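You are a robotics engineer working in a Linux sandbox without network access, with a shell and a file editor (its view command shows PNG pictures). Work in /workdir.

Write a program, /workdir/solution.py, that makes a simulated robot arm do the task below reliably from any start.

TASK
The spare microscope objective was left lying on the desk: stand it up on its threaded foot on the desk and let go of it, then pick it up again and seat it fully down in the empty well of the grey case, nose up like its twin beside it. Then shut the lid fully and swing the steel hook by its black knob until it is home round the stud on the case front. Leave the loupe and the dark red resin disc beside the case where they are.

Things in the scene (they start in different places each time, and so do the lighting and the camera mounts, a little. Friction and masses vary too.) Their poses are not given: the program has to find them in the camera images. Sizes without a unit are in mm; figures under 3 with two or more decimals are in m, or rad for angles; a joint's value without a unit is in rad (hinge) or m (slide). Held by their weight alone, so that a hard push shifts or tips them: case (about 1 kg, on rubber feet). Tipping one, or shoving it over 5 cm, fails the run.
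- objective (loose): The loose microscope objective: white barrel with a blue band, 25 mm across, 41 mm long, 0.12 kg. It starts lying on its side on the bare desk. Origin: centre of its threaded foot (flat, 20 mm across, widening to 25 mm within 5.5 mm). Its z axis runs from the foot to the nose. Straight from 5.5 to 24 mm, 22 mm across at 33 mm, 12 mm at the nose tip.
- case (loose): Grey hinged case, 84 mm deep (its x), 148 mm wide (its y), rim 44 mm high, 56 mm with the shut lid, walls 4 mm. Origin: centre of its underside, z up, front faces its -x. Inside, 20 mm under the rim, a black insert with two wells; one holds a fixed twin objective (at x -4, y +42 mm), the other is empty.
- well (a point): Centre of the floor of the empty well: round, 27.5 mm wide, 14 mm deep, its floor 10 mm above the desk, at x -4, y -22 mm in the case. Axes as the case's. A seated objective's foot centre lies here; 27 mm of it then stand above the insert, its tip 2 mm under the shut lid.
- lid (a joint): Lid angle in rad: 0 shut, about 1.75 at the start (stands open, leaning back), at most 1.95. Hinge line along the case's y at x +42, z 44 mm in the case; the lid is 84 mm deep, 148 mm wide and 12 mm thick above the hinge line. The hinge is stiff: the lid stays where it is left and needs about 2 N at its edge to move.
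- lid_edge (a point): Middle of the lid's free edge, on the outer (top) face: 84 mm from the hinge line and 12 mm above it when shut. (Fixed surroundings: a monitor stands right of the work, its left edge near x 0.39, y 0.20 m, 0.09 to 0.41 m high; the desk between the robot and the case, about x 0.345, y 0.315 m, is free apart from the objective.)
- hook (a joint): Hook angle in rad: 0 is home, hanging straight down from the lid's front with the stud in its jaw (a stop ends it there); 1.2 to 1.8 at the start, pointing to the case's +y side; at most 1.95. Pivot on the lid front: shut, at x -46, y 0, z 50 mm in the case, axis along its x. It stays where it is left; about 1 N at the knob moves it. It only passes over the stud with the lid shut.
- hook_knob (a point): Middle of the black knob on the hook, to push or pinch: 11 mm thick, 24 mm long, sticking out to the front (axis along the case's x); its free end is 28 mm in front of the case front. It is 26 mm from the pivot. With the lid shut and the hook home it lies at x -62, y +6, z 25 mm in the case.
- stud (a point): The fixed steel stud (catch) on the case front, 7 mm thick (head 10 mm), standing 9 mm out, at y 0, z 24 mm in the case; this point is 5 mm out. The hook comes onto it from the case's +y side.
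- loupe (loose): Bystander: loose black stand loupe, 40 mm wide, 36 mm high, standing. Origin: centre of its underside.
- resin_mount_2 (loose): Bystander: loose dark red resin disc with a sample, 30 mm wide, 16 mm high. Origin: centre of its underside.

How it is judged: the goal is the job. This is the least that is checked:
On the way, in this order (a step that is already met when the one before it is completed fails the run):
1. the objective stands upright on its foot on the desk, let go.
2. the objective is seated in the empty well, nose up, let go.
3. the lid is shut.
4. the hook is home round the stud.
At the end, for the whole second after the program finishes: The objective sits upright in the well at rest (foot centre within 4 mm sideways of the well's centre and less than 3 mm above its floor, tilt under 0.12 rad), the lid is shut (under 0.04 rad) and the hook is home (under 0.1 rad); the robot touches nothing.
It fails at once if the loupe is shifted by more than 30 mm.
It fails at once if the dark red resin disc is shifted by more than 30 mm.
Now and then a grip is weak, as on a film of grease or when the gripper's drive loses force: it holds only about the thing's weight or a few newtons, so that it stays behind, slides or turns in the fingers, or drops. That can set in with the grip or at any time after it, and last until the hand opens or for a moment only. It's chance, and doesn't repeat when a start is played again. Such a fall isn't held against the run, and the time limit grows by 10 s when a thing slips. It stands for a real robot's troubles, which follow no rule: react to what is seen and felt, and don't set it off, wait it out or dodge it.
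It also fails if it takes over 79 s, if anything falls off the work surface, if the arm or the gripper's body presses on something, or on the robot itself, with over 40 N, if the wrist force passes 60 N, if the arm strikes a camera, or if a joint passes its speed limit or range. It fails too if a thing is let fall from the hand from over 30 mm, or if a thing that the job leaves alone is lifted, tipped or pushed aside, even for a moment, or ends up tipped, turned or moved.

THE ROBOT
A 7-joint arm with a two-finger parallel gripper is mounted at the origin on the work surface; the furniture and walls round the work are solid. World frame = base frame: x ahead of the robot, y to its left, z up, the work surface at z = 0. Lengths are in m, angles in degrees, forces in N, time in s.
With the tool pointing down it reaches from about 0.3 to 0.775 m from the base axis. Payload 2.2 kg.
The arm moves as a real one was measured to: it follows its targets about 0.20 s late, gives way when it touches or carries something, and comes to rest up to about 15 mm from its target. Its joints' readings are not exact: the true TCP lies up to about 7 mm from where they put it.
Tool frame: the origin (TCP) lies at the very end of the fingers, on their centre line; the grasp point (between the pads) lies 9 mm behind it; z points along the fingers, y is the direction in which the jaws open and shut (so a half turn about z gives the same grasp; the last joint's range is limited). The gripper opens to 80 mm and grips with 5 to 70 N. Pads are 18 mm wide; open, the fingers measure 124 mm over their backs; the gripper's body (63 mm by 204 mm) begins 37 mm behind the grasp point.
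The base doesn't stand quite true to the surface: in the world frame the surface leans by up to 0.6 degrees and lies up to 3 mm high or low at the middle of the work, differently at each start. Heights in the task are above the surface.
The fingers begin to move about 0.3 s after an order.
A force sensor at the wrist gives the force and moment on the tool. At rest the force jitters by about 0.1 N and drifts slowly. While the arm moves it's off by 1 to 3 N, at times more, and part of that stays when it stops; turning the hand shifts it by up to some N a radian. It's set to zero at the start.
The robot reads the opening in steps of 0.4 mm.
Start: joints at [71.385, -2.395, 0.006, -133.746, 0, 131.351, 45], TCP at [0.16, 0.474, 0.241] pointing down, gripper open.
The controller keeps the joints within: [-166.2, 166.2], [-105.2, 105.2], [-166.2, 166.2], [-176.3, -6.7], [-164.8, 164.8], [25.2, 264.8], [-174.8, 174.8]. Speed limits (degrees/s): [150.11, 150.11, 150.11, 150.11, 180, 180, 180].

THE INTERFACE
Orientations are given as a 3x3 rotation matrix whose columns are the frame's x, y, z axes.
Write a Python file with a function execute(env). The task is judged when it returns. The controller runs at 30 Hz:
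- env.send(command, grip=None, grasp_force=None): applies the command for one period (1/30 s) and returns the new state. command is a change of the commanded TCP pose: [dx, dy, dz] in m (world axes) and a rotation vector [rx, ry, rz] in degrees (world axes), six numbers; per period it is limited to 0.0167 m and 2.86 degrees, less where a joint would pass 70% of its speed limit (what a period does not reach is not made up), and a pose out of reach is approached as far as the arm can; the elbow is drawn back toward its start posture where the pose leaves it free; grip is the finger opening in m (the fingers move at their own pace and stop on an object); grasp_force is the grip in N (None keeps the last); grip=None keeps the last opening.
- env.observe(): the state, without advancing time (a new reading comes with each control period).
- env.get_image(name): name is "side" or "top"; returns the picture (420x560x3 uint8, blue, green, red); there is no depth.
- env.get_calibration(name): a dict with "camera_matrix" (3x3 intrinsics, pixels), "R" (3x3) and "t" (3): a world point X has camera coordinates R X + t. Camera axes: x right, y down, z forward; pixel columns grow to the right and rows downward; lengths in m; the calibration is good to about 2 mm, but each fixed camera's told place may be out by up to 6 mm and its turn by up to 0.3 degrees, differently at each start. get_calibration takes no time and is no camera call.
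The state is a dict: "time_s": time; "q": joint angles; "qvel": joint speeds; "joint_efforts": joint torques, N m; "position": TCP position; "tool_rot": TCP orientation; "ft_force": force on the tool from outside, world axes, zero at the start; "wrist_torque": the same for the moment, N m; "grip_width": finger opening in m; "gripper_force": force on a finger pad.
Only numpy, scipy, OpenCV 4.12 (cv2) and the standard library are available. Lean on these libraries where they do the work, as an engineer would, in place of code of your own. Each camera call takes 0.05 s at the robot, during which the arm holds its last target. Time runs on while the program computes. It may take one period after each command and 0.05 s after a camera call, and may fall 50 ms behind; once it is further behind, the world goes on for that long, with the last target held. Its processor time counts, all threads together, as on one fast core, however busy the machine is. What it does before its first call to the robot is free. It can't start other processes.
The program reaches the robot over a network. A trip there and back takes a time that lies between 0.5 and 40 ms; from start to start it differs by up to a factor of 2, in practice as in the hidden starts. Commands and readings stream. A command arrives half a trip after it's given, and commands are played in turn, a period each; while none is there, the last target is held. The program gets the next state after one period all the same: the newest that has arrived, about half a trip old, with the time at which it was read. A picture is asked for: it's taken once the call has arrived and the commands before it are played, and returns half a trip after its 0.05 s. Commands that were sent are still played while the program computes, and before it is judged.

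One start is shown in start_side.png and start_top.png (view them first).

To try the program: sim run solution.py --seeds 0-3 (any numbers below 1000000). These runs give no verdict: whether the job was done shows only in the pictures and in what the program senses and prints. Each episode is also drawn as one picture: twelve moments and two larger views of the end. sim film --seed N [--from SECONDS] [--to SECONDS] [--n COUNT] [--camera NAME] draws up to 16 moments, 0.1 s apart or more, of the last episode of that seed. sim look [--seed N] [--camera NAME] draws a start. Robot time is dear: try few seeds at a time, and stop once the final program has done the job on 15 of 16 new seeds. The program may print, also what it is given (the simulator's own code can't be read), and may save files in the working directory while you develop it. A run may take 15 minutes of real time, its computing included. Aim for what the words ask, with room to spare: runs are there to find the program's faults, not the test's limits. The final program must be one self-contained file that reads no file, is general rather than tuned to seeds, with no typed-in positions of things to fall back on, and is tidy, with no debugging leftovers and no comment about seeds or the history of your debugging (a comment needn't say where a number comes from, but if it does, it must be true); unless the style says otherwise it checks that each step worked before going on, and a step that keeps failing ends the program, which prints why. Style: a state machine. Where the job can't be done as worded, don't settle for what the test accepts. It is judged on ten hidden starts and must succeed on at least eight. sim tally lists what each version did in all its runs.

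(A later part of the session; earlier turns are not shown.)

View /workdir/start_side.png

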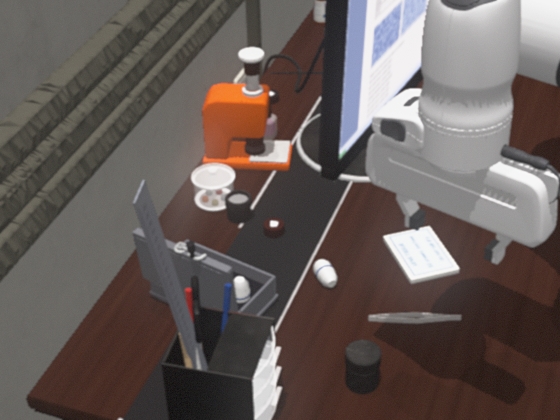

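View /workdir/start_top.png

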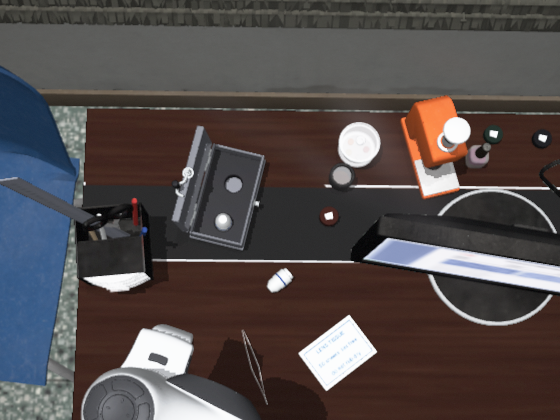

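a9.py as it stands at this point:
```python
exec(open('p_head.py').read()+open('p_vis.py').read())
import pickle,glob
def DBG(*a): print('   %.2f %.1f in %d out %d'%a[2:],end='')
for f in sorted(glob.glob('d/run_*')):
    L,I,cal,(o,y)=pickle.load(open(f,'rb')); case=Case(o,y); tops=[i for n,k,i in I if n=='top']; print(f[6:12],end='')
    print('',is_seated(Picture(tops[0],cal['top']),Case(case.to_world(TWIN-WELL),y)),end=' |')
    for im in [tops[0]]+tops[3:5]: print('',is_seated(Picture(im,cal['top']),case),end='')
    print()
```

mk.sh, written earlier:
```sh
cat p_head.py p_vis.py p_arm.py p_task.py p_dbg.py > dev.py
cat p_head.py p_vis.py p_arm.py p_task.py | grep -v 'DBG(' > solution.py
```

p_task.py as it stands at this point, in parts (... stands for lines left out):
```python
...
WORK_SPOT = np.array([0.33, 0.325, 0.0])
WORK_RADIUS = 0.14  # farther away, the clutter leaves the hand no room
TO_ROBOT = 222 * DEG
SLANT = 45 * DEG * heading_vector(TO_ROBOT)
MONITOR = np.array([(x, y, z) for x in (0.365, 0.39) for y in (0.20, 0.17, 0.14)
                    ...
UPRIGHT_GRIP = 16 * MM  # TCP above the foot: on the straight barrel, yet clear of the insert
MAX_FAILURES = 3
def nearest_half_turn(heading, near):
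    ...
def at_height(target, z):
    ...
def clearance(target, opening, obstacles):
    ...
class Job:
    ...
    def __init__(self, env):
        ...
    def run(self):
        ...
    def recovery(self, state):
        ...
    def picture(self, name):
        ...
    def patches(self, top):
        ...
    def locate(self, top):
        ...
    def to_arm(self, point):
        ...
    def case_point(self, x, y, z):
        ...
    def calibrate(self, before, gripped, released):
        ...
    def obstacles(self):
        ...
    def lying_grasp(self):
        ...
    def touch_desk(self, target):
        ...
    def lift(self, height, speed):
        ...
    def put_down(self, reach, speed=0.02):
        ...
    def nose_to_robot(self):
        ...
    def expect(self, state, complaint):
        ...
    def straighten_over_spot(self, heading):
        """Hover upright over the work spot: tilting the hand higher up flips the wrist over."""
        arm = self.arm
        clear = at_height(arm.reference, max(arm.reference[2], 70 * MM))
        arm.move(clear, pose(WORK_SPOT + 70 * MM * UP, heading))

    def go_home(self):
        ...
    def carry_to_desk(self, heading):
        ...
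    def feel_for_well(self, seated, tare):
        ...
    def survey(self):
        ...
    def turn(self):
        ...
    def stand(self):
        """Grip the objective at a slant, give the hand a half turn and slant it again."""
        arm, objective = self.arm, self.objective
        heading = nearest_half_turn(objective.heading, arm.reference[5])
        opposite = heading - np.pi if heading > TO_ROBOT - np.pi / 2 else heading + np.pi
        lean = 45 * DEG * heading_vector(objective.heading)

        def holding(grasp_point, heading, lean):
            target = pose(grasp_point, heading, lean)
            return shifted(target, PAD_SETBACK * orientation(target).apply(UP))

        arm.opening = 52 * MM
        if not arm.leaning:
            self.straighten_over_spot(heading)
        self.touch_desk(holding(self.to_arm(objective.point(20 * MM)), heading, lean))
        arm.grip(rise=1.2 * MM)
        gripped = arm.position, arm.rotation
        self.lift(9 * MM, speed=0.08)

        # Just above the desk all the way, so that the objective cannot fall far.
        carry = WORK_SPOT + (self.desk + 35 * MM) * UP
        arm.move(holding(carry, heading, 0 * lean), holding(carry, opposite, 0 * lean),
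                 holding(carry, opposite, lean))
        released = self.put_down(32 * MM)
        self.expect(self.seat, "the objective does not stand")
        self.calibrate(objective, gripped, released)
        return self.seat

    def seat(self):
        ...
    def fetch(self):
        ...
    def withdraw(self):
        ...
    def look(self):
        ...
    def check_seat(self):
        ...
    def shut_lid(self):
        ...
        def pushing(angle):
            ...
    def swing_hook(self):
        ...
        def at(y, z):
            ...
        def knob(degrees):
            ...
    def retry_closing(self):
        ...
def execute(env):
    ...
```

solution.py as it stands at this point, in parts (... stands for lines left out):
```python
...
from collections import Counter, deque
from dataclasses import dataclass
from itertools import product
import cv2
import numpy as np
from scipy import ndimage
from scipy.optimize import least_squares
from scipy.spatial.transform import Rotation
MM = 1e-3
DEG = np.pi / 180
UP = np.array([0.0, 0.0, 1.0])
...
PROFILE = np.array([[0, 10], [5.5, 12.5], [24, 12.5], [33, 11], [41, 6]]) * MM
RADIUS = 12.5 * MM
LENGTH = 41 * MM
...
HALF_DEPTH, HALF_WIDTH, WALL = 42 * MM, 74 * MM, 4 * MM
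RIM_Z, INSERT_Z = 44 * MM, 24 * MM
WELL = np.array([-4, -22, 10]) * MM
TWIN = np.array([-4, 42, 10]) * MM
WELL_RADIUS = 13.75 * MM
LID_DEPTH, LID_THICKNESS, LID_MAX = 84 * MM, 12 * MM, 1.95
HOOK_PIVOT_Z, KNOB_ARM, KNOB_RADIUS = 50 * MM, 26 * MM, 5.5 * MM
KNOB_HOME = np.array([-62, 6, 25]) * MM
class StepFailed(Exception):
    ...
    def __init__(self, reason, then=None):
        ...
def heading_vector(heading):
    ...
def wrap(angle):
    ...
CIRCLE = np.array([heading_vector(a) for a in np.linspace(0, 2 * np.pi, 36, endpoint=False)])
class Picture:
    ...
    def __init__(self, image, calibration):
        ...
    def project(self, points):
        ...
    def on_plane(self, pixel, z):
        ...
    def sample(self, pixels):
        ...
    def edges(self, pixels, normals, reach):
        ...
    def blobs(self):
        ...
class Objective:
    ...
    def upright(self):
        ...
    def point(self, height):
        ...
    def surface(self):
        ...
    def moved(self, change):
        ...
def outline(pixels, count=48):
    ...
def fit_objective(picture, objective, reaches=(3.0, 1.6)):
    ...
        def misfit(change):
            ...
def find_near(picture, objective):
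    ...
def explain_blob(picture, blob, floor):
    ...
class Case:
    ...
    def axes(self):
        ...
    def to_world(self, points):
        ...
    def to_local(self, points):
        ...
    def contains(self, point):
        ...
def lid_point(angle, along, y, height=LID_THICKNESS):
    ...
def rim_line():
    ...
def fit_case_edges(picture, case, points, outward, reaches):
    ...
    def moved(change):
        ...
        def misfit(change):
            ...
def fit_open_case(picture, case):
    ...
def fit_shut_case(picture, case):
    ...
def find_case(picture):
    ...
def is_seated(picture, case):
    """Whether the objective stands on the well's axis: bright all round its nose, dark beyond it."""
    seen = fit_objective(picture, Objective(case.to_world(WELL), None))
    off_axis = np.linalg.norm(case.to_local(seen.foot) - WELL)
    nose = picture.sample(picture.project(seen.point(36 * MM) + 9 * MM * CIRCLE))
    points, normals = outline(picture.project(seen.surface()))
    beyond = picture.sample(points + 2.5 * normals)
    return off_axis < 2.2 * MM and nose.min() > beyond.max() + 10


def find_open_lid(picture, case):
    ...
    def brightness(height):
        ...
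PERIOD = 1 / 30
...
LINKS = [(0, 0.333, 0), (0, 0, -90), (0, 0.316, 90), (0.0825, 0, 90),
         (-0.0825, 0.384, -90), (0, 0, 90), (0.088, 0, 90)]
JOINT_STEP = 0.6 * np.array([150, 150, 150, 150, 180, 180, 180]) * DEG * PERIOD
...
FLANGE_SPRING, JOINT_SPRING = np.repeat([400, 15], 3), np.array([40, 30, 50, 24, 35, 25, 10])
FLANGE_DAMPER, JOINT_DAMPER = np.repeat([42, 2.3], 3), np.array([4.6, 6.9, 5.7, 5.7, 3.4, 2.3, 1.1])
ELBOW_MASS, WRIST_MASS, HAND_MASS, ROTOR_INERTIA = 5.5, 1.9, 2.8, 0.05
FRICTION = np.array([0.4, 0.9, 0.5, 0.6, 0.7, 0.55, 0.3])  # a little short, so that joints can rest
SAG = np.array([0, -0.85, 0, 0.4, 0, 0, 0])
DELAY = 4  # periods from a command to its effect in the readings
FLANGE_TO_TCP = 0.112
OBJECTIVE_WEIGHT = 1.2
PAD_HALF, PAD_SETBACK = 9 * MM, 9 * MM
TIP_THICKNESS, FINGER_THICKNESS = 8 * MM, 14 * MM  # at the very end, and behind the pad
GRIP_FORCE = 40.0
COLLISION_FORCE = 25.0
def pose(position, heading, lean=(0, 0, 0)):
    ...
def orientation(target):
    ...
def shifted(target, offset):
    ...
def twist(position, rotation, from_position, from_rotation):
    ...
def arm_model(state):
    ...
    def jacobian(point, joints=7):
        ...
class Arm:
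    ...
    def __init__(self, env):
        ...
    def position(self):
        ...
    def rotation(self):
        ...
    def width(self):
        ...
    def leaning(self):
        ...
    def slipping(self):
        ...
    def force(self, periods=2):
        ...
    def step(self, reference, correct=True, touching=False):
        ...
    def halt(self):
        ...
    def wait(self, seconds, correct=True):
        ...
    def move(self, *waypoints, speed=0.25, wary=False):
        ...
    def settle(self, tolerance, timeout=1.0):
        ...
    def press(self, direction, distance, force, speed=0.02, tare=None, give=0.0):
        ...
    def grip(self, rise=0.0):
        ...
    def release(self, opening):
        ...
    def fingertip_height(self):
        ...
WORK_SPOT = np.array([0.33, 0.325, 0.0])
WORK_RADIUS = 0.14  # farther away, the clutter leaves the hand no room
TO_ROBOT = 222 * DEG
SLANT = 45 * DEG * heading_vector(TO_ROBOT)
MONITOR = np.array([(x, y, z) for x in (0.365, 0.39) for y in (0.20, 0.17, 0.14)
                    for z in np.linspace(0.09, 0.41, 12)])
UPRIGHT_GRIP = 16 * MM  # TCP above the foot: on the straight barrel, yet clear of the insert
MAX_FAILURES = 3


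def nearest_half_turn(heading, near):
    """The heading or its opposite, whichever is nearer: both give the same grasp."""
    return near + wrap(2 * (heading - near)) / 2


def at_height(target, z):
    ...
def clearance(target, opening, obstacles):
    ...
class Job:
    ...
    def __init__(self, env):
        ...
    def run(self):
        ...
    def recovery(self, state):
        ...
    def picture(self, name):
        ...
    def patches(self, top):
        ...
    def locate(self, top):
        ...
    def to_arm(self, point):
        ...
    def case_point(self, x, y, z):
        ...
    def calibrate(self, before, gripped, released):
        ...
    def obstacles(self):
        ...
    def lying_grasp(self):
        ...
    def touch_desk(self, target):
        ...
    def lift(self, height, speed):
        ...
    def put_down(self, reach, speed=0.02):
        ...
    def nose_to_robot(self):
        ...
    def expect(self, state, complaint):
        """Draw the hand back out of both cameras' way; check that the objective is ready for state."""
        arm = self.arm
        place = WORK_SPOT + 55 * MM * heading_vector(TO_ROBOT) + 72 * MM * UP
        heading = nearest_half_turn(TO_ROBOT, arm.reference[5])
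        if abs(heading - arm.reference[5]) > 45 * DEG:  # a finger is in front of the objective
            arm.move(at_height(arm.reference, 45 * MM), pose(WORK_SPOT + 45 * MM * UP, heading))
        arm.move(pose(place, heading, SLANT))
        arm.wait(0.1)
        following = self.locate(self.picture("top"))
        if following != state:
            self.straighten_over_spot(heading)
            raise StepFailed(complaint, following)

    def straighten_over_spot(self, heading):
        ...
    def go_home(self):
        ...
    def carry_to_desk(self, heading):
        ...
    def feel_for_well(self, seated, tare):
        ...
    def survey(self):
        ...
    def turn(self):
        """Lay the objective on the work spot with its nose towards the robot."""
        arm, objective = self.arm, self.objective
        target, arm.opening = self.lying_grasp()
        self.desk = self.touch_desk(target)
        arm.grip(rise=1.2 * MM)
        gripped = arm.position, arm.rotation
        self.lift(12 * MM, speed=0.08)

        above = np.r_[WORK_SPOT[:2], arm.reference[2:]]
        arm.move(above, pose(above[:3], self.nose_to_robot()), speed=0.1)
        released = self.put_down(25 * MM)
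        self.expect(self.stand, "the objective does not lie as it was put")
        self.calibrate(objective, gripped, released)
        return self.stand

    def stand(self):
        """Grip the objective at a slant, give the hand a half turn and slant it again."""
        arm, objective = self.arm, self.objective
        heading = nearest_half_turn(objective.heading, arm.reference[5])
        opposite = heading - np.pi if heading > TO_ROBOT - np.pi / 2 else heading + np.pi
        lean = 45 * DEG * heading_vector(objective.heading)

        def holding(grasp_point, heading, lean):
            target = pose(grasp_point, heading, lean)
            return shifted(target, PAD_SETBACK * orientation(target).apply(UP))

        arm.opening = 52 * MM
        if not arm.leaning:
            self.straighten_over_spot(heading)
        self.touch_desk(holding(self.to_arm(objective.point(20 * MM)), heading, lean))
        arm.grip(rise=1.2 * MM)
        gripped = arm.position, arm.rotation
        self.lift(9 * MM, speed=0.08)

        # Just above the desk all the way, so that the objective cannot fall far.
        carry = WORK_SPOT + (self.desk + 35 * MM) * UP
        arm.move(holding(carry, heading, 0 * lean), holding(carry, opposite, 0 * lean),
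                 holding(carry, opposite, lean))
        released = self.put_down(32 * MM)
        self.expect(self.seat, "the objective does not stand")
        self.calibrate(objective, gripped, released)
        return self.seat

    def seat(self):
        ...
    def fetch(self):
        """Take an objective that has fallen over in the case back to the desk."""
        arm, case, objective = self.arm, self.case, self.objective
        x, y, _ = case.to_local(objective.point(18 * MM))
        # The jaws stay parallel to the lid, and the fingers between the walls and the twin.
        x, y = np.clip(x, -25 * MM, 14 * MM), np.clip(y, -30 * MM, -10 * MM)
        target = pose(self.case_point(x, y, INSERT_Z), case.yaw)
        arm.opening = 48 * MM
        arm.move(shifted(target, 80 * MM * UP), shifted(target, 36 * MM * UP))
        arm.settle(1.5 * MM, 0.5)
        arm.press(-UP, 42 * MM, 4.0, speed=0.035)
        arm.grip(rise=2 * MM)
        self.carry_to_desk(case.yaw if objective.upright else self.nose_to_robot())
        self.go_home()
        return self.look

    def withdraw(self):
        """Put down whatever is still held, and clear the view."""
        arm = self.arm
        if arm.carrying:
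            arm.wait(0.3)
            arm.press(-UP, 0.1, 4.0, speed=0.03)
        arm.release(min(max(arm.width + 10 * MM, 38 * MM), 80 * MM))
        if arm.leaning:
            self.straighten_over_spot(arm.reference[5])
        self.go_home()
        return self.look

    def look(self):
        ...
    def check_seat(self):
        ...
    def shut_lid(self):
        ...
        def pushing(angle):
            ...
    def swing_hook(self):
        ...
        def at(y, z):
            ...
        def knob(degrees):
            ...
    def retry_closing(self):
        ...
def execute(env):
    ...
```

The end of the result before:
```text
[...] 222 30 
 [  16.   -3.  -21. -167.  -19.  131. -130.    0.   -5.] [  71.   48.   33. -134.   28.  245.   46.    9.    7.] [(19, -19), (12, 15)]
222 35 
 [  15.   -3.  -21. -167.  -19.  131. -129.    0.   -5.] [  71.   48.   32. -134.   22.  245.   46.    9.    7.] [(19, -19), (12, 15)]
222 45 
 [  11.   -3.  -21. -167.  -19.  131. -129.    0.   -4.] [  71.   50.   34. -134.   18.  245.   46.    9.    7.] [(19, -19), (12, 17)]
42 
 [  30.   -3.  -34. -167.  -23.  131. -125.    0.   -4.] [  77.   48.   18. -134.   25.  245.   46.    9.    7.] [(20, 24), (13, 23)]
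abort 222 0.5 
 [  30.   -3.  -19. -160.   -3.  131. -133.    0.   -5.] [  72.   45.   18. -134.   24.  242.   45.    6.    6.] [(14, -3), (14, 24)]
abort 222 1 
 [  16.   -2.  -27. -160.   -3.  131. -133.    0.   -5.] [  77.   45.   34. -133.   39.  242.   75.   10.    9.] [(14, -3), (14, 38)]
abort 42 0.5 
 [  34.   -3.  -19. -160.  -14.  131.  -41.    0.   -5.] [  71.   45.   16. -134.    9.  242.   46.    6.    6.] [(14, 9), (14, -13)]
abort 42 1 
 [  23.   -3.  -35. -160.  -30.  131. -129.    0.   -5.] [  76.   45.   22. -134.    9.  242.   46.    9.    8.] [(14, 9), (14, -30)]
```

```bash
cd /workdir; python3 - <<'E'
def rep(s,a,b):
    assert s.count(a)==1,(s.count(a),a); return s.replace(a,b)
s=open('p_task.py').read()
a=s.index("        # Just above the desk"); b=s.index("        released = self.put_down(32")
s=s[:a]+'''        # With less slant the hand's ends clear the desk while the objective stays just above it.
        carry = WORK_SPOT + (self.desk + 37 * MM) * UP
        arm.move(holding(carry, heading, 0.62 * lean), holding(carry, opposite, 0.62 * lean),
                 holding(carry, opposite, lean))
'''+s[b:]
s=rep(s,"self.put_down(32 * MM)","self.put_down(34 * MM)")
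s=rep(s,"Grip the objective at a slant, give the hand a half turn and slant it again.","Grip the objective at a slant and stand it up with a half turn about the fingers.")
s=rep(s,"max(arm.reference[2], 70 * MM))\n        arm.move(clear, pose(WORK_SPOT + 70 * MM * UP","max(arm.reference[2], 65 * MM))\n        arm.move(clear, pose(WORK_SPOT + 65 * MM * UP")
open('p_task.py','w').write(s)
E
cat > inj.sh <<'E'
sh mk.sh
(cat dev.py; echo "DROP=lambda a,j: abs(a.reference[3])>.3 and a.reference[5]<130*DEG") > devA.py
(cat dev.py; echo "DROP=lambda a,j: a.reference[0]>.38") > devB.py
(cat dev.py; echo "DROP=lambda a,j: np.linalg.norm(a.reference[:2]-j.case_point(*WELL)[:2])<.017") > devC.py
(cat dev.py; echo "DROP=lambda a,j: np.linalg.norm(a.reference[:2]-j.case_point(*WELL)[:2])<.04") > devD.py
E
sh inj.sh; for x in A:17-18 C:20-20 D:22-22; do sim run dev${x%:*}.py --seeds ${x#*:}; done
```

```text
seed 17: ran (70.27 s, 0.16 s of it while the program computed)
  peaks (forces smoothed over 0.04 s; joint_speed as a share of its limit): {'wrist_N': 11.14, 'joint_speed': 0.6}
  printed:
    0.0 seen Obj([335.47 293.44  12.5 ] h=140.4 m=0.89) 3
    0.0 survey Case([488.51 389.58   0.  ] 72.7) 1.79 [-1.75  4.74  0.  ]
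    0.0 grasp 9.6 [ 0.33  0.3   0.01 -0.09 -0.11  2.45] 0.07
    3.1 desk 2.49 [ 0.65 -0.52  2.52]
    4.0 grip 23.34 39.93
    7.5 down [330.52 324.56  10.35]
    9.6 seen Obj([340.76 326.07  12.5 ] h=221.6 m=0.89) 3
    9.6 calib [-1.75  4.74  0.  ] update [ 0.21 -7.08]
    11.8 desk 3.69 [ 0.3  -0.28  1.51]
    12.6 grip 23.69 39.99
    INJECT [0.33 0.33 0.03]
    15.5 SLIP 29.44 0.0
    stand: the objective slipped out of the fingers
    19.6 check Case([488.52 389.6    0.  ] 72.7) 0.5 0.26 34.481792 70.19806
    19.6 seen Obj([341.52 321.46  12.5 ] h=100.1 m=0.89) 1
    19.6 grasp 9.6 [ 0.34  0.34  0.01 -0.14 -0.02  1.75] 0.05
    22.3 desk 3.28 [ 0.59 -0.26  0.82]
    23.0 grip 24.05 40.0
    27.0 down [330.81 324.94   8.76]
    29.1 seen Obj([336.26 331.13  12.5 ] h=221.0 m=0.88) 3
    29.1 calib [-1.54 -2.34  0.  ] update [-0.93 -2.61]
    31.2 desk 3.58 [-0.27 -0.    0.59]
    32.0 grip 23.69 39.99
    38.0 down [336.84 329.15  19.01]
    39.4 seen Obj([328.09 321.21  -0.  ] h=None m=0.98) 1
    39.4 calib [-2.47 -4.95  0.  ] update [-2.86 -0.04]
    43.6 grip 22.98 40.01
    43.6 pushed 0.75 0.58 [0.9  3.62 0.  ]
    48.0 above [-0.63  0.61 17.55]
    49.4 seated True [ 0.71 -0.56  2.08] [-1.08 -0.83  5.17]
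    51.7 check Case([488.52 389.6    0.  ] 72.7) 0.77 1.25 137.38734 67.82897
    58.5 lid True 0.06
    65.9 hook True 0.54 3.43
    The objective is seated, the lid is shut and the hook is home.
    77ba6d
seed 18: ran (69.92 s, 0.22 s of it while the program computed)
  peaks (forces smoothed over 0.04 s; joint_speed as a share of its limit): {'wrist_N': 10.7, 'joint_speed': 0.56}
  printed:
    0.0 seen Obj([382.59 305.23  12.5 ] h=140.6 m=0.88) 3
    0.0 survey Case([471.91 403.55   0.  ] 68.3) 1.74 [ 0.86 -0.25  0.  ]
    0.0 grasp 9.6 [ 0.37  0.32  0.01 -0.09 -0.11  2.45] 0.07
    3.2 desk 3.62 [-0.03 -0.08  3.64]
    4.1 grip 23.34 39.79
    7.9 down [330.86 324.82   9.8 ]
    10.0 seen Obj([349.27 330.71  12.5 ] h=221.4 m=0.91) 1
    10.0 calib [ 0.86 -0.25  0.  ] update [-0.    0.17]
    12.0 desk 3.95 [ 0.33 -0.32  0.66]
    12.8 grip 23.69 40.0
    INJECT [0.33 0.33 0.03]
    15.7 SLIP 28.0 0.04
    stand: the objective slipped out of the fingers
    19.9 check Case([471.9  403.56   0.  ] 68.3) 0.56 0.22 26.634743 48.24815
    19.9 seen Obj([340.32 340.18  12.5 ] h=107.5 m=0.90) 1
    19.9 grasp 9.6 [ 0.34  0.36  0.01 -0.13 -0.04  1.88] 0.05
    22.6 desk 3.46 [ 0.65 -0.28 -0.12]
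    23.3 grip 24.05 40.0
    27.3 down [330.85 324.87   8.62]
    29.4 seen Obj([342.52 333.4   12.5 ] h=221.3 m=0.87) 2
    29.4 calib [ 0.86 -0.08  0.  ] update [-0.28 -1.01]
    31.5 desk 3.78 [ 0.1  -0.08  0.64]
    32.3 grip 23.69 40.0
    38.4 down [336.65 329.18  16.71]
    39.9 seen Obj([334.81 324.69  -0.  ] h=None m=0.95) 1
    39.9 calib [ 0.57 -1.1   0.  ] update [ 0.73 -0.64]
    43.9 grip 22.98 40.01
    43.9 pushed 0.84 0.58 [1.18 3.18 0.  ]
    48.2 above [-0.76  0.67 17.77]
    49.2 seated True [ 0.02 -0.11  2.55] [-1.38 -0.75  5.09]
    51.5 check Case([471.9  403.56   0.  ] 68.3) 0.71 1.11 125.325836 46.507
    58.2 lid True 0.76
    65.7 hook True 0.01 2.51
    The objective is seated, the lid is shut and the hook is home.
    8b18a8
seed 17 drawn, picture: /workdir/pics/film_35_17.png
seed 18 drawn, picture: /workdir/pics/film_35_18.png
2 run
seed 20: stopped at 79.00 s: out of time (79.0 s, 0.12 s of it while the program computed)
  peaks (forces smoothed over 0.04 s; joint_speed as a share of its limit): {'wrist_N': 10.47, 'joint_speed': 0.65}
  printed:
    0.0 seen Obj([349.77 268.38  12.5 ] h=154.1 m=0.93) 1
    0.0 survey Case([462.95 387.09   0.  ] 75.4) 1.8 [-3.71  0.04  0.  ]
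    0.0 grasp 5.83 [ 0.34  0.28  0.01 -0.06 -0.13  2.69] 0.07
    3.2 desk 3.26 [ 0.68 -1.38  3.31]
    4.2 grip 23.69 39.99
    7.8 down [330.88 324.77   9.87]
    9.9 seen Obj([341.37 314.62  12.5 ] h=222.7 m=0.92) 1
    9.9 calib [-3.71  0.04  0.  ] update [  1.43 -10.07]
    12.1 desk 3.1 [ 0.92 -1.08  0.26]
    12.9 grip 23.69 40.0
    18.8 down [336.58 329.43  18.86]
    20.3 seen Obj([331.76 312.08  -0.  ] h=None m=0.95) 1
    20.3 calib [ -2.28 -10.03   0.  ] update [ 1.11 -3.82]
    24.5 grip 22.98 39.94
    24.5 pushed 0.8 0.71 [0.33 2.76 0.  ]
    INJECT [0.45 0.37 0.08]
    27.1 SLIP 28.36 0.0
    seat: the objective slipped out of the fingers
    30.4 check Case([462.84 386.76   0.  ] 75.3) 0.44 3.1 60.560223 251.7805
    30.4 seen Obj([478.77 364.31  36.5 ] h=73.3 m=0.87) 3
    35.1 grip 23.69 39.92
    40.3 down [331.69 325.09   9.62]
    42.9 check Case([462.94 387.06   0.  ] 75.4) 0.59 2.46 71.07178 51.344383
    42.9 seen Obj([340.7  321.12  12.5 ] h=221.1 m=0.90) 1
    47.5 desk 2.79 [-1.22  0.96 -0.06]
    48.4 grip 23.69 40.0
    54.5 down [337.05 328.47  14.83]
    56.0 seen Obj([331.04 312.2   -0.  ] h=None m=0.95) 1
    56.0 calib [ -4.83 -12.9    0.  ] update [2.82 0.14]
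    60.1 grip 23.34 39.92
    60.1 pushed 0.78 0.72 [0.38 2.26 0.  ]
    64.3 above [-0.74  0.54 17.31]
    65.8 seated True [ 0.25 -0.75  1.62] [-1.02 -1.19  5.2 ]
    68.1 check Case([462.94 387.06   0.  ] 75.4) 0.81 1.96 113.81447 45.59241
    74.8 lid True -0.65
    192d28
seed 20 drawn, picture: /workdir/pics/film_36_20.png
1 run
seed 22: stopped at 79.00 s: out of time (79.0 s, 0.24 s of it while the program computed)
  peaks (forces smoothed over 0.04 s; joint_speed as a share of its limit): {'wrist_N': 11.0, 'joint_speed': 0.6}
  printed:
    0.0 seen Obj([352.53 318.53  12.5 ] h=147.8 m=0.92) 2
    0.0 survey Case([468.03 385.7    0.  ] 77.0) 1.67 [ 0.8  -1.52  0.  ]
    0.0 grasp 9.51 [ 0.34  0.33  0.01 -0.07 -0.12  2.58] 0.07
    3.1 desk 1.74 [-0.12  0.22  1.76]
    4.1 grip 23.34 39.93
    7.4 down [330.63 324.9    8.19]
    9.5 seen Obj([336.73 332.54  12.5 ] h=222.5 m=0.91) 4
    9.5 calib [ 0.8  -1.52  0.  ] update [ 0.59 -5.86]
    11.7 desk 1.7 [-0.43  0.33  0.38]
    12.5 grip 23.69 39.99
    18.4 down [336.74 329.97  18.74]
    19.9 seen Obj([332.34 317.05  -0.  ] h=None m=0.98) 2
    19.9 calib [ 1.4  -7.38  0.  ] update [-2.11 -2.1 ]
    24.1 grip 22.98 40.0
    24.1 pushed 0.91 0.67 [1.19 4.06 0.  ]
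    INJECT [0.44 0.37 0.08]
    26.6 SLIP 28.36 0.0
    seat: the objective slipped out of the fingers
    30.0 check Case([468.02 385.89   0.  ] 77.1) 0.46 2.58 109.60902 254.0
    30.0 seen Obj([476.38 384.76  36.5 ] h=328.3 m=0.86) 1
    34.5 grip 40.93 40.0
    39.5 down [330.77 325.88   6.64]
    42.1 check Case([468.01 385.72   0.  ] 77.0) 0.57 0.44 23.146387 79.38272
    42.1 seen Obj([344.08 325.99  12.5 ] h=201.3 m=0.87) 1
    42.1 grasp 12.0 [ 0.33  0.33  0.    0.   -0.    3.51] 0.05
    47.7 desk 1.5 [-0.95 -0.35 -0.12]
    48.5 grip 23.69 40.0
    51.0 down [330.48 324.33   2.17]
    53.0 seen Obj([339.   326.21  12.5 ] h=219.7 m=0.88) 2
    53.0 calib [-5.07 -8.48  0.  ] update [-0.16  0.28]
    55.3 desk 1.79 [-0.5   0.31  0.61]
    56.1 grip 23.69 40.0
    62.4 down [336.42 329.99  11.97]
    63.9 seen Obj([331.07 318.82  -0.  ] h=None m=0.97) 1
    63.9 calib [-5.23 -8.2   0.  ] update [3.41 0.01]
    68.0 grip 23.34 39.97
    68.0 pushed 0.92 0.7 [0.51 2.81 0.  ]
    72.3 above [-0.82  0.35 17.45]
    73.8 seated True [ 1.18 -0.92  0.28] [-0.95 -0.5   5.15]
    76.1 check Case([468.01 385.72   0.  ] 77.0) 0.76 1.81 135.2114 62.449978
    045ec3
seed 22 drawn, picture: /workdir/pics/film_37_22.png
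1 run
```

```bash
cd /workdir; python3 - <<'E'
def rep(s,a,b):
    assert s.count(a)==1,(s.count(a),a); return s.replace(a,b)
s=open('p_vis.py').read()
s=rep(s,"seen.point(36 * MM) + 9 * MM * CIRCLE","case.to_world(WELL + 36 * MM * UP + 8 * MM * CIRCLE)")
s=rep(s,"off_axis < 2.2 * MM and nose.min() > beyond.max() + 10","off_axis < 3 * MM and nose.min() > beyond.max() + 15")
open('p_vis.py','w').write(s)
s=open('p_task.py').read()
s=rep(s,'''self.nose_to_robot())
        self.go_home()
        return self.look
''','''self.nose_to_robot())
        arm.move(at_height(arm.reference, 55 * MM))
        self.expect(self.stand, "the objective is back on the desk, but not in line")
        return self.stand
''')
s=rep(s,'''        self.go_home()
        return None''','''        if arm.state["time_s"] < TIME_LIMIT - 5:
            self.go_home()
        else:
            arm.wait(0.3)
        return None''')
s=rep(s,"MAX_FAILURES = 3\n","MAX_FAILURES = 3\nTIME_LIMIT = 79.0\n")
s=rep(s,"            arm.move(at_height(arm.reference, 45 * MM), pose(WORK_SPOT + 45 * MM * UP, heading))","            self.straighten_over_spot(heading)")
open('p_task.py','w').write(s)
E
sh inj.sh; sed -i 's/tops\[3:5\]/tops[3:7]/' a9.py; python3 a9.py | sed 's/   / /g'; sed -n '/-- arm$/,$p' solution.py; awk 'length>110' solution.py
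```

```text
045ec3 0.86 0.4 in 180 out 79 True | 0.57 0.4 in 26 out 75 False 0.47 2.7 in 193 out 254 False 0.57 0.4 in 27 out 79 False 0.57 0.4 in 24 out 68 False 0.57 0.4 in 20 out 68 False
192d28 0.84 0.6 in 165 out 49 True | 0.53 0.7 in 36 out 49 False 0.45 3.4 in 171 out 251 False 0.59 2.5 in 39 out 51 False 0.52 0.7 in 32 out 44 False 0.81 2.0 in 177 out 45 True
1bb97e 0.75 0.5 in 161 out 73 True | 0.52 1.0 in 37 out 72 False 0.74 0.2 in 148 out 72 True 0.00 0.0 in 180 out 183 False
22ad3f 0.74 0.5 in 173 out 59 True | 0.55 0.6 in 34 out 56 False 0.60 0.6 in 139 out 47 True 0.00 0.0 in 183 out 185 False
42969e 0.88 0.6 in 177 out 66 True | 0.54 0.4 in 21 out 65 False 0.79 1.2 in 161 out 57 True 0.00 0.0 in 195 out 196 False
4a33ae 0.86 0.6 in 173 out 55 True | 0.57 0.3 in 33 out 53 False 0.72 0.8 in 155 out 53 True 0.00 0.0 in 167 out 170 False
4be6b5 0.71 0.1 in 171 out 91 True | 0.55 0.5 in 26 out 85 False 0.72 0.4 in 152 out 83 True 0.00 0.0 in 203 out 208 False
65124f 0.95 0.2 in 156 out 57 True | 0.50 0.6 in 26 out 54 False 0.83 0.9 in 151 out 55 True 0.83 0.9 in 151 out 55 True 0.83 0.9 in 151 out 54 True 0.83 0.9 in 152 out 54 True
77ba6d 0.89 0.5 in 157 out 69 True | 0.50 0.2 in 30 out 70 False 0.50 0.3 in 30 out 70 False 0.50 0.3 in 27 out 65 False 0.77 1.2 in 143 out 67 True 0.00 0.0 in 174 out 176 False
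81898d 0.78 0.9 in 137 out 31 True | 0.55 1.0 in 18 out 44 False 0.57 0.9 in 20 out 45 False 0.00 0.0 in 153 out 156 False
8601b0 0.80 0.3 in 181 out 75 True | 0.56 0.1 in 33 out 72 False 0.65 0.8 in 160 out 71 True 0.00 0.0 in 178 out 181 False
8b18a8 0.68 0.4 in 160 out 51 True | 0.57 0.2 in 22 out 47 False 0.56 0.2 in 21 out 48 False 0.56 0.2 in 20 out 45 False 0.71 1.1 in 130 out 46 True 0.00 0.0 in 171 out 175 False
97ecfb 0.70 0.8 in 165 out 87 True | 0.56 0.9 in 36 out 86 False 0.57 1.0 in 163 out 80 True 0.00 0.0 in 210 out 214 False
c1f382 0.81 0.4 in 172 out 72 True | 0.58 0.2 in 15 out 73 False 0.79 1.1 in 161 out 69 True 0.00 0.0 in 178 out 181 False
d6cc44 0.90 0.4 in 121 out 61 True | 0.55 0.6 in 17 out 56 False
ee3714 0.93 0.8 in 148 out 46 True | 0.49 2.2 in 21 out 44 False 0.49 1.0 in 147 out 172 False 0.81 0.5 in 166 out 45 True 0.88 0.6 in 143 out 44 True 0.84 0.5 in 162 out 44 True
ee9ecf 0.88 0.4 in 161 out 82 True | 0.48 0.1 in 18 out 81 False 0.84 0.9 in 144 out 74 True 0.00 0.0 in 221 out 223 False
ffa386 0.75 0.5 in 175 out 61 True | 0.53 0.2 in 31 out 56 False 0.53 0.2 in 30 out 57 False 0.53 0.2 in 31 out 57 False 0.53 0.2 in 31 out 57 False 0.53 0.2 in 30 out 57 False
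# ------------------------------------------------------------------------------------- arm

PERIOD = 1 / 30
# Modified Denavit-Hartenberg rows (a, d, alpha) of the arm.
LINKS = [(0, 0.333, 0), (0, 0, -90), (0, 0.316, 90), (0.0825, 0, 90),
         (-0.0825, 0.384, -90), (0, 0, 90), (0.088, 0, 90)]
JOINT_STEP = 0.6 * np.array([150, 150, 150, 150, 180, 180, 180]) * DEG * PERIOD
# The arm acts as a spring and damper at the flange plus one in each joint (SI units).
FLANGE_SPRING, JOINT_SPRING = np.repeat([400, 15], 3), np.array([40, 30, 50, 24, 35, 25, 10])
FLANGE_DAMPER, JOINT_DAMPER = np.repeat([42, 2.3], 3), np.array([4.6, 6.9, 5.7, 5.7, 3.4, 2.3, 1.1])
ELBOW_MASS, WRIST_MASS, HAND_MASS, ROTOR_INERTIA = 5.5, 1.9, 2.8, 0.05
FRICTION = np.array([0.4, 0.9, 0.5, 0.6, 0.7, 0.55, 0.3])  # a little short, so that joints can rest
SAG = np.array([0, -0.85, 0, 0.4, 0, 0, 0])
DELAY = 4  # periods from a command to its effect in the readings
FLANGE_TO_TCP = 0.112
OBJECTIVE_WEIGHT = 1.2
PAD_HALF, PAD_SETBACK = 9 * MM, 9 * MM
TIP_THICKNESS, FINGER_THICKNESS = 8 * MM, 14 * MM  # at the very end, and behind the pad
GRIP_FORCE = 40.0
COLLISION_FORCE = 25.0


def pose(position, heading, lean=(0, 0, 0)):
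    """A pose as six numbers that can be interpolated: the TCP, the lean and the heading.

    The heading is that of the tool's x axis with the tool pointing down. The lean is a level
    vector to where the hand then leans, as long as the angle.
    """
    return np.r_[position, lean[:2], heading]


def orientation(target):
    return (Rotation.from_rotvec([-target[4], target[3], 0])
            * Rotation.from_euler("xz", [np.pi, target[5]]))


def shifted(target, offset):
    return target + np.r_[offset, 0, 0, 0]


def twist(position, rotation, from_position, from_rotation):
    return np.r_[position - from_position, (rotation * from_rotation.inv()).as_rotvec()]


def arm_model(state):
    """The TCP's Jacobian, and the stiffness, damping and inertia matrices of the joints."""
    frame, columns = np.eye(4), []
    for (a, d, alpha), q in zip(LINKS, np.radians(state["q"])):
        c, s, ca, sa = np.cos(q), np.sin(q), np.cos(alpha * DEG), np.sin(alpha * DEG)
        frame = frame @ [[c, -s, 0, a], [s * ca, c * ca, -sa, -d * sa],
                         [s * sa, c * sa, ca, d * ca], [0, 0, 0, 1]]
        columns.append(frame[:3, 2:].T)
    axes, origins = np.transpose(columns, (1, 0, 2))

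    def jacobian(point, joints=7):
        return np.hstack([np.cross(axes, point - origins), axes]).T * (np.arange(7) < joints)

    flange = jacobian(state["position"] - FLANGE_TO_TCP * axes[6])
    masses = ((ELBOW_MASS, jacobian(origins[3], 3)), (WRIST_MASS, jacobian(origins[5], 5)),
              (HAND_MASS, flange))
    return (jacobian(state["position"]),
            flange.T * FLANGE_SPRING @ flange + np.diag(JOINT_SPRING),
            flange.T * FLANGE_DAMPER @ flange + np.diag(JOINT_DAMPER),
            sum(m * J[:3].T @ J[:3] for m, J in masses) + ROTOR_INERTIA * np.eye(7))


class Arm:
    """Follows a reference pose, making up for the joints' friction and sag."""

    def __init__(self, env):
        self.env = env
        self.state = env.observe()
        x_axis = self.rotation[:, 0]
        self.reference = pose(self.position, np.arctan2(x_axis[1], x_axis[0]))
        self.commanded = self.position.copy(), Rotation.from_matrix(self.rotation)
        self.in_transit = deque([self.reference] * DELAY, maxlen=DELAY)
        self.velocity = np.zeros(6)
        self.bias = np.zeros(6)
        self.lead = np.zeros(7)  # the friction allowance in use, from -1 to 1 for each joint
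        self.forces = deque([self.state["ft_force"]], maxlen=5)
        self.pad_forces = deque([0.0], maxlen=3)
        self.opening = 80 * MM
        self.carrying = False
        self.gripped_width = 0.0

    @property
    def position(self):
        return np.asarray(self.state["position"])

    @property
    def rotation(self):
        return np.asarray(self.state["tool_rot"])

    @property
    def width(self):
        return self.state["grip_width"]

    @property
    def leaning(self):
        return np.linalg.norm(self.reference[3:5]) > 10 * DEG

    @property
    def slipping(self):
        """Whether the grip has gone weak, or the objective has slid down to its tapered nose."""
        return max(self.pad_forces) < 0.75 * GRIP_FORCE or self.gripped_width - self.width > 0.9 * MM

    def force(self, periods=2):
        return np.mean(list(self.forces)[-periods:], axis=0)

    def step(self, reference, correct=True, touching=False):
        """Send one period of the reference, offset by what it takes to make the arm follow it."""
        J, stiffness, damping, inertia = arm_model(self.state)
        inverse = np.linalg.pinv(J)
        rotation = orientation(reference)
        velocity = twist(reference[:3], rotation, self.reference[:3], orientation(self.reference)) / PERIOD
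        acceleration = (velocity - self.velocity) / PERIOD
        due = self.in_transit[0]
        self.in_transit.append(reference)
        self.reference, self.velocity = reference, velocity
        if correct:
            error = twist(due[:3], orientation(due), self.position, Rotation.from_matrix(self.rotation))
            speed = np.linalg.norm(velocity[:3]) + 0.1 * np.linalg.norm(velocity[3:])
            if not touching:
                self.bias += 1.5 * PERIOD * error / (1 + (speed / 0.04) ** 2)
            wanted = inverse @ (velocity + 3.0 * error) * PERIOD
            self.lead = np.clip(self.lead + np.clip(wanted / (0.03 * DEG), -0.5, 0.5), -1, 1)
        torque = (inertia @ inverse @ acceleration + damping @ inverse @ velocity
                  + self.lead * FRICTION + SAG + self.carrying * OBJECTIVE_WEIGHT * J[2])
        offset = self.bias + J @ np.linalg.solve(stiffness, torque)

        change = twist(reference[:3] + offset[:3], Rotation.from_rotvec(offset[3:]) * rotation,
                       *self.commanded)
        change /= max(1, np.linalg.norm(change[:3]) / 0.016, np.linalg.norm(change[3:]) / (2.8 * DEG),
                      np.max(np.abs(inverse @ change) / JOINT_STEP))
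        self.commanded = (self.commanded[0] + change[:3],
                          Rotation.from_rotvec(change[3:]) * self.commanded[1])
        self.state = self.env.send(np.r_[change[:3], change[3:] / DEG],
                                   grip=self.opening, grasp_force=GRIP_FORCE)
        self.forces.append(self.state["ft_force"])
        self.pad_forces.append(self.state["gripper_force"])
        held_back = np.linalg.norm(self.position - self.in_transit[0][:3]) > 30 * MM
        if held_back or np.linalg.norm(self.force()) > COLLISION_FORCE:
            self.halt()
            raise StepFailed("the arm ran into something")
        if self.carrying and self.width < 10 * MM:
            self.carrying = False
            self.halt()
            raise StepFailed("the objective slipped out of the fingers")

    def halt(self):
        """Take the place where the arm is as the reference."""
        self.reference = np.r_[self.position, self.reference[3:]]
        self.in_transit.extend([self.reference] * DELAY)
        self.velocity = np.zeros(6)

    def wait(self, seconds, correct=True):
        for _ in range(round(seconds / PERIOD)):
            self.step(self.reference, correct)

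    def move(self, *waypoints, speed=0.25, wary=False):
        """Go by way of the waypoints, rounding the corners; if wary, stop short on a slip."""
        path = [self.reference]
        for target in waypoints:
            change = target - path[-1]
            seconds = max(np.linalg.norm(change[:3]) / speed, np.linalg.norm(change[3:5]) / (45 * DEG),
                          np.linalg.norm(change[3:]) / (72 * DEG), PERIOD)
            path += list(np.linspace(path[-1], target, int(np.ceil(seconds / PERIOD)) + 1)[1:])
        window = np.hanning(17)[1:-1]
        padded = np.pad(path, ((6, 7), (0, 0)), mode="edge")
        for reference in ndimage.convolve1d(padded, window / window.sum(), axis=0, mode="nearest"):
            self.step(reference)
            if wary and self.slipping:
                self.halt()
                return False
        return True

    def settle(self, tolerance, timeout=1.0):
        """Wait until the TCP has stayed near the reference for three periods."""
        near = 0
        for _ in range(round(timeout / PERIOD)):
            self.step(self.reference)
            near = near + 1 if np.linalg.norm(self.position - self.reference[:3]) < tolerance else 0
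            if near == 3:
                return

    def press(self, direction, distance, force, speed=0.02, tare=None, give=0.0):
        """Advance until this force resists; tell whether it did within the distance.

        With give, in m/s per N, the hand yields to sideways forces on the way.
        """
        tare = self.force(5) if tare is None else tare
        steps = round(distance / speed / PERIOD) + 4
        for i in range(steps + DELAY):
            felt = self.force() - tare
            if -felt @ direction > force:
                self.halt()
                return True
            sideways = felt - (felt @ direction) * direction
            sideways *= 1 - 1.0 / max(np.linalg.norm(sideways), 1.0)
            velocity = speed * direction * np.clip(min(i + 1, steps - i) / 4, 0, 1) + give * sideways
            self.step(shifted(self.reference, velocity * PERIOD), touching=np.linalg.norm(felt) > 1.5)
        return False

    def grip(self, rise=0.0):
        """Close the fingers, rising this far as they start, and check that they hold something."""
        opening, self.opening = self.opening, 0.0
        self.move(shifted(self.reference, rise * UP))
        widths = deque(maxlen=4)
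        for _ in range(45):
            self.step(self.reference, correct=False)
            widths.append(self.width)
            if len(widths) == 4 and np.ptp(widths) < 0.3 * MM and self.width < opening - 2 * MM:
                break
        if self.width < 15 * MM:
            raise StepFailed("the fingers closed on nothing")
        self.carrying, self.gripped_width = True, self.width

    def release(self, opening):
        self.carrying = False
        self.opening = opening
        for _ in range(30):
            self.step(self.reference, correct=False)
            if self.width > opening - 4 * MM:
                return

    def fingertip_height(self):
        """The height of the lowest corner of the fingertips."""
        corner = PAD_HALF, self.width / 2 + TIP_THICKNESS
        return self.position[2] - np.abs(self.rotation[2, :2]) @ corner


# ------------------------------------------------------------------------------------ task

# Where the objective is turned and stood up: on the free desk, a hand's length from the monitor.
WORK_SPOT = np.array([0.33, 0.325, 0.0])
WORK_RADIUS = 0.14  # farther away, the clutter leaves the hand no room
TO_ROBOT = 222 * DEG
SLANT = 45 * DEG * heading_vector(TO_ROBOT)
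MONITOR = np.array([(x, y, z) for x in (0.365, 0.39) for y in (0.20, 0.17, 0.14)
                    for z in np.linspace(0.09, 0.41, 12)])
UPRIGHT_GRIP = 16 * MM  # TCP above the foot: on the straight barrel, yet clear of the insert
MAX_FAILURES = 3
TIME_LIMIT = 79.0


def nearest_half_turn(heading, near):
    """The heading or its opposite, whichever is nearer: both give the same grasp."""
    return near + wrap(2 * (heading - near)) / 2


def at_height(target, z):
    return np.r_[target[:2], z, target[3:]]


def clearance(target, opening, obstacles):
    """The least distance from the fingers, the hand and the wrist to the obstacle points."""
    local = orientation(target).inv().apply(obstacles - target[:3]) / MM
    boxes = [(-23, (10, (opening / 2 + FINGER_THICKNESS) / MM, 23)), (-79, (31.5, 102, 33)), (-190, (48, 48, 80))]
    return MM * min(np.max(np.abs(local - (0, 0, z)) - half, axis=1).min() for z, half in boxes)


class Job:
    """The state machine. Each state is a method that returns the next state."""

    def __init__(self, env):
        self.env = env
        self.arm = Arm(env)
        self.home = self.arm.reference
        self.case = None
        self.lid_angle = None
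        self.objective = None
        self.scenery = []  # places of the bright patches that are not the objective
        self.camera_error = np.zeros(3)  # a place as the top camera has it, less as the arm has it
        self.desk = None  # height of the desk as the arm has it
< truncated lines 293-404 >
...epFailed("the hand has no room where the objective lies")
        return max(choices, key=lambda choice: choice[0])[1:]

    def touch_desk(self, target):
        """Lower the open fingers round the lying objective; return the desk's height."""
        arm = self.arm
        margin = 16 * MM if self.desk is None else 8 * MM
        arm.move(at_height(target, 75 * MM), shifted(target, margin * UP))
        arm.settle(2 * MM, 0.6)
        if not arm.press(-UP, 2 * margin + 5 * MM, 3.0) or abs(arm.fingertip_height()) > 12 * MM:
            raise StepFailed("the fingertips did not find the desk")
        return arm.fingertip_height()

    def lift(self, height, speed):
        """Lift what was just gripped; if the grip gives, set it back and take a fresh one."""
        arm = self.arm
        grasp = arm.reference
        for _ in range(3):
            if arm.move(shifted(grasp, height * UP), speed=speed, wary=True):
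                return
            print("The grip is weak: gripping again.")
            arm.wait(0.2)
            self.put_down(arm.position[2] - grasp[2] + 10 * MM, speed=0.03)
            arm.move(grasp, speed=0.05)
            arm.grip()
        raise StepFailed("the grip keeps giving way")

    def put_down(self, reach, speed=0.02):
        """Lower the objective until it touches, let go, and return where the hand was."""
        arm = self.arm
        arm.settle(2 * MM, 0.5)
        if not arm.press(-UP, reach, 3.0, speed):
            raise StepFailed("the objective did not touch down")
        arm.wait(0.1, correct=False)
        released = arm.position, arm.rotation
        arm.release(arm.width + 18 * MM)
        return released

    def nose_to_robot(self):
        """The hand's heading at which the held objective's nose points at the robot.

        The jaws have squared the objective up, across its barrel or else by its two ends.
        """
        heading = self.arm.reference[5]
        square = heading + (np.pi / 2 if self.arm.width > 33 * MM else 0.0)
        turned = heading + TO_ROBOT - nearest_half_turn(square, self.objective.heading)
        return np.pi / 2 + wrap(turned - np.pi / 2)

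    def expect(self, state, complaint):
        """Draw the hand back out of both cameras' way; check that the objective is ready for state."""
        arm = self.arm
        place = WORK_SPOT + 55 * MM * heading_vector(TO_ROBOT) + 72 * MM * UP
        heading = nearest_half_turn(TO_ROBOT, arm.reference[5])
        if abs(heading - arm.reference[5]) > 45 * DEG:  # a finger is in front of the objective
            self.straighten_over_spot(heading)
        arm.move(pose(place, heading, SLANT))
        arm.wait(0.1)
        following = self.locate(self.picture("top"))
        if following != state:
            self.straighten_over_spot(heading)
            raise StepFailed(complaint, following)

    def straighten_over_spot(self, heading):
        """Hover upright over the work spot: tilting the hand higher up flips the wrist over."""
        arm = self.arm
        clear = at_height(arm.reference, max(arm.reference[2], 65 * MM))
        arm.move(clear, pose(WORK_SPOT + 65 * MM * UP, heading))

    def go_home(self):
        """Rise clear of the case and go back to the start, from where nothing is hidden."""
        arm = self.arm
        risen = at_height(arm.reference, max(arm.reference[2], 0.13))
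        arm.move(risen, np.r_[self.home[:5], risen[5]])
        arm.wait(0.1)

    def carry_to_desk(self, heading):
        """Lift the objective out of the case and put it down on the work spot."""
        arm = self.arm
        lifted = at_height(arm.reference, self.desk + 85 * MM)
        over_spot = np.r_[WORK_SPOT[:2], lifted[2:]]
        arm.move(lifted, over_spot, pose(WORK_SPOT + (self.desk + 36 * MM) * UP, heading), speed=0.18)
        self.put_down(42 * MM, speed=0.03)

    def feel_for_well(self, seated, tare):
        """Lower the objective into the well, trying beside it if it lands on the insert."""
        arm = self.arm
        landed = arm.press(-UP, 33 * MM, 5.0, speed=0.035, tare=tare, give=3 * MM)
        for x, y in ((0, 0), (0, -4), (0, 4), (-4, 0), (4, 0)):
            if x or y:
                beside = shifted(seated, self.case.axes @ [x, y, 0] * MM)
                lifted = arm.position[2] + 4 * MM
                arm.move(at_height(arm.reference, lifted), at_height(beside, lifted), speed=0.03)
                arm.settle(1 * MM, 0.5)
            if x or y or not landed:
                landed = arm.press(-UP, 34 * MM, 5.0, speed=0.018, tare=tare, give=3 * MM)
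            # An objective that has slid down the fingers seats earlier; the taper tells how much.
            allowance = 10 * MM + 4 * max(arm.gripped_width - arm.width, 0)
            if landed and arm.position[2] < seated[2] + allowance:
                return True
        return False

    # States.

    def survey(self):
        """Find the case and the objective."""
        top = self.picture("top")
        self.case = find_case(top)
        self.lid_angle = find_open_lid(top, self.case)
        if self.locate(top) != self.turn:
            raise StepFailed("no objective is seen lying on the desk")
        middle = self.objective.point(LENGTH / 2)
        self.scenery = [p for p, _ in self.patches(top) if np.linalg.norm(p - middle) > LENGTH / 2]
        aside = find_near(self.picture("side"), self.objective)
        if aside.match > 0.5:  # the cameras err independently, so the truth is likeliest between
            self.camera_error = 0.4 * (middle - aside.point(LENGTH / 2))
        return self.turn

    def turn(self):
        """Lay the objective on the work spot with its nose towards the robot."""
        arm, objective = self.arm, self.objective
        target, arm.opening = self.lying_grasp()
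        self.desk = self.touch_desk(target)
        arm.grip(rise=1.2 * MM)
        gripped = arm.position, arm.rotation
        self.lift(12 * MM, speed=0.08)

        above = np.r_[WORK_SPOT[:2], arm.reference[2:]]
        arm.move(above, pose(above[:3], self.nose_to_robot()), speed=0.1)
        released = self.put_down(25 * MM)
        self.expect(self.stand, "the objective does not lie as it was put")
        self.calibrate(objective, gripped, released)
        return self.stand

    def stand(self):
        """Grip the objective at a slant and stand it up with a half turn about the fingers."""
        arm, objective = self.arm, self.objective
        heading = nearest_half_turn(objective.heading, arm.reference[5])
        opposite = heading - np.pi if heading > TO_ROBOT - np.pi / 2 else heading + np.pi
        lean = 45 * DEG * heading_vector(objective.heading)

        def holding(grasp_point, heading, lean):
            target = pose(grasp_point, heading, lean)
            return shifted(target, PAD_SETBACK * orientation(target).apply(UP))

        arm.opening = 52 * MM
        if not arm.leaning:
            self.straighten_over_spot(heading)
        self.touch_desk(holding(self.to_arm(objective.point(20 * MM)), heading, lean))
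        arm.grip(rise=1.2 * MM)
        gripped = arm.position, arm.rotation
        self.lift(9 * MM, speed=0.08)

        # With less slant the hand's ends clear the desk while the objective stays just above it.
        carry = WORK_SPOT + (self.desk + 37 * MM) * UP
        arm.move(holding(carry, heading, 0.62 * lean), holding(carry, opposite, 0.62 * lean),
                 holding(carry, opposite, lean))
        released = self.put_down(34 * MM)
        self.expect(self.seat, "the objective does not stand")
        self.calibrate(objective, gripped, released)
        return self.seat

    def seat(self):
        """Grip the standing objective from above and lower it into the well."""
        arm, case, objective = self.arm, self.case, self.objective
        on_desk = not case.contains(objective.foot)
        before = find_near(self.picture("side"), objective)
        arm.opening = 50 * MM if on_desk else 40 * MM
        target = pose(self.to_arm(objective.point(UPRIGHT_GRIP)), case.yaw)
        if clearance(target, arm.opening, self.obstacles() if on_desk else MONITOR) < 0:
            raise StepFailed("the hand has no room where the objective stands")
        arm.move(shifted(target, 54 * MM * UP), shifted(target, 40 * MM * UP))
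        arm.move(target, speed=0.08)
        arm.settle(0.8 * MM, 0.7)
        arm.grip()

        # The jaws push the objective to their middle; the side camera sees how far.
        jaw_axis = case.axes[:, 1]
        after = fit_objective(self.picture("side"), before, reaches=(5, 3, 1.6))
        pushed = (after.foot - before.foot) @ jaw_axis
        if not on_desk or before.match < 0.5 or after.match < 0.35:
            pushed = 0.0
        foot = objective.foot + pushed * jaw_axis
        self.camera_error += ((self.to_arm(foot) - arm.position) @ jaw_axis) * jaw_axis
        seated = pose(arm.position + case.to_world(WELL) - foot, case.yaw)

        above = shifted(seated, 52 * MM * UP)
        self.lift(above[2] - arm.reference[2], speed=0.14)
        arm.move(above, speed=0.16)
        arm.settle(1.5 * MM, 0.5)
        if not self.feel_for_well(seated, arm.force(5)):
            self.carry_to_desk(case.yaw)
            raise StepFailed("the objective did not enter the well")
        self.camera_error += ((seated[:3] - arm.position) @ jaw_axis) * jaw_axis
        arm.wait(0.2, correct=False)
        arm.release(38 * MM)
        return self.check_seat

    def fetch(self):
        """Take an objective that has fallen over in the case back to the desk."""
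        arm, case, objective = self.arm, self.case, self.objective
        x, y, _ = case.to_local(objective.point(18 * MM))
        # The jaws stay parallel to the lid, and the fingers between the walls and the twin.
        x, y = np.clip(x, -25 * MM, 14 * MM), np.clip(y, -30 * MM, -10 * MM)
        target = pose(self.case_point(x, y, INSERT_Z), case.yaw)
        arm.opening = 48 * MM
        arm.move(shifted(target, 80 * MM * UP), shifted(target, 36 * MM * UP))
        arm.settle(1.5 * MM, 0.5)
        arm.press(-UP, 42 * MM, 4.0, speed=0.035)
        arm.grip(rise=2 * MM)
        self.carry_to_desk(case.yaw if objective.upright else self.nose_to_robot())
        arm.move(at_height(arm.reference, 55 * MM))
        self.expect(self.stand, "the objective is back on the desk, but not in line")
        return self.stand

    def withdraw(self):
        """Put down whatever is still held, and clear the view."""
        arm = self.arm
        if arm.carrying:
            arm.wait(0.3)
            arm.press(-UP, 0.1, 4.0, speed=0.03)
        arm.release(min(max(arm.width + 10 * MM, 38 * MM), 80 * MM))
        if arm.leaning:
            self.straighten_over_spot(arm.reference[5])
        self.go_home()
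        return self.look

    def look(self):
        """Go on from wherever the case and the objective now are."""
        top = self.picture("top")
        self.case = fit_open_case(top, self.case)
        return self.shut_lid if is_seated(top, self.case) else self.locate(top)

    def check_seat(self):
        """Move out of the top camera's way, and look that the objective stands in the well."""
        arm = self.arm
        aside = self.case_point(*WELL) + (-0.17, 0.01, 0.16)
        arm.move(shifted(arm.reference, 95 * MM * UP), pose(aside, self.case.yaw - 45 * DEG))
        top = self.picture("top")
        if not is_seated(top, self.case):
            raise StepFailed("the objective is not seen seated in the well")
        return self.shut_lid

    def shut_lid(self):
        """Straddle the lid's edge and draw it down with the finger behind it."""
        arm, case = self.arm, self.case
        arm.opening = 40 * MM

        def pushing(angle):
            # Leaning to the case's left keeps the forearm away from the monitor.
            lean = np.interp(angle, [0.5, 1.4], [25, 8]) * DEG
            corner = case.axes @ [arm.opening / 2, 0, -PAD_HALF * np.sin(lean)]
            contact = self.case_point(*lid_point(angle, 72 * MM, -36 * MM))
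            return pose(contact - corner, case.yaw - np.pi / 2, lean * case.axes[:, 1])

        start = shifted(pushing(self.lid_angle), 14 * MM * case.axes[:, 0])
        arm.move(shifted(start, 65 * MM * UP), shifted(start, 25 * MM * UP))
        arm.move(start, speed=0.08)
        arm.move(pushing(self.lid_angle - 0.1), speed=0.03)
        arm.move(*map(pushing, np.linspace(self.lid_angle - 0.2, 0.1, 12)), speed=0.07)
        pressed = arm.press(-UP, 24 * MM, 6.0)
        gap = arm.position[2] - pushing(0.0)[2]
        arm.move(shifted(arm.reference, 25 * MM * UP))
        if not pressed or gap > 5 * MM:
            raise StepFailed("the lid is not down on the rim")
        self.lid_angle = 0.4  # a further try need only press it down again
        return self.swing_hook

    def swing_hook(self):
        """With closed fingers, push the knob half way down from above, then home from the side."""
        arm, case = self.arm, self.case
        arm.opening = 0.0
        left = case.axes[:, 1]

        def at(y, z):
            return pose(self.case_point(-66 * MM, y, z), case.yaw, 10 * DEG * left)

        def knob(degrees):
            angle = degrees * DEG
            return np.array([KNOB_ARM * np.sin(angle), HOOK_PIVOT_Z - KNOB_ARM * np.cos(angle)])

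        on_top = np.array([0, KNOB_RADIUS])
        beside = np.array([KNOB_RADIUS + FINGER_THICKNESS, -5 * MM])
        arm.move(at(KNOB_ARM, 85 * MM), at(KNOB_ARM, 76 * MM))
        arm.settle(1.5 * MM, 0.6)
        arm.move(*(at(*knob(a) + on_top) for a in (90, 75, 60, 45)), speed=0.04)
        arm.move(at(*knob(45) + on_top + (3 * MM, 6 * MM)), at(*knob(45) + (28 * MM, 10 * MM)),
                 at(*knob(45) + beside + (7 * MM, 2 * MM)), speed=0.06)
        arm.settle(1.5 * MM, 0.6)
        tare = arm.force(5)
        home = at(*KNOB_HOME[1:] + beside)
        arm.move(at(*knob(45) + beside + (0, 2 * MM)), shifted(home, 3 * MM * left), speed=0.025)
        stopped = arm.press(-left, 13 * MM, 2.5, speed=0.01, tare=tare)
        shortfall = (arm.position - home[:3]) @ left
        arm.move(shifted(arm.reference, 8 * MM * left), speed=0.05)
        if not stopped or shortfall > 3 * MM:
            raise StepFailed("the hook did not come to its stop")
        if arm.state["time_s"] < TIME_LIMIT - 5:
            self.go_home()
        else:
            arm.wait(0.3)
        return None

    def retry_closing(self):
        """Clear the view, and find the case again if the lid is down, in case it was pushed."""
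        self.go_home()
        top = self.picture("top")
        refit = fit_open_case if is_seated(top, self.case) else fit_shut_case
        self.case = refit(top, self.case)
        return self.shut_lid


def execute(env):
    Job(env).run()
    boxes = [(-23, (10, (opening / 2 + FINGER_THICKNESS) / MM, 23)), (-79, (31.5, 102, 33)), (-190, (48, 48, 80))]
```

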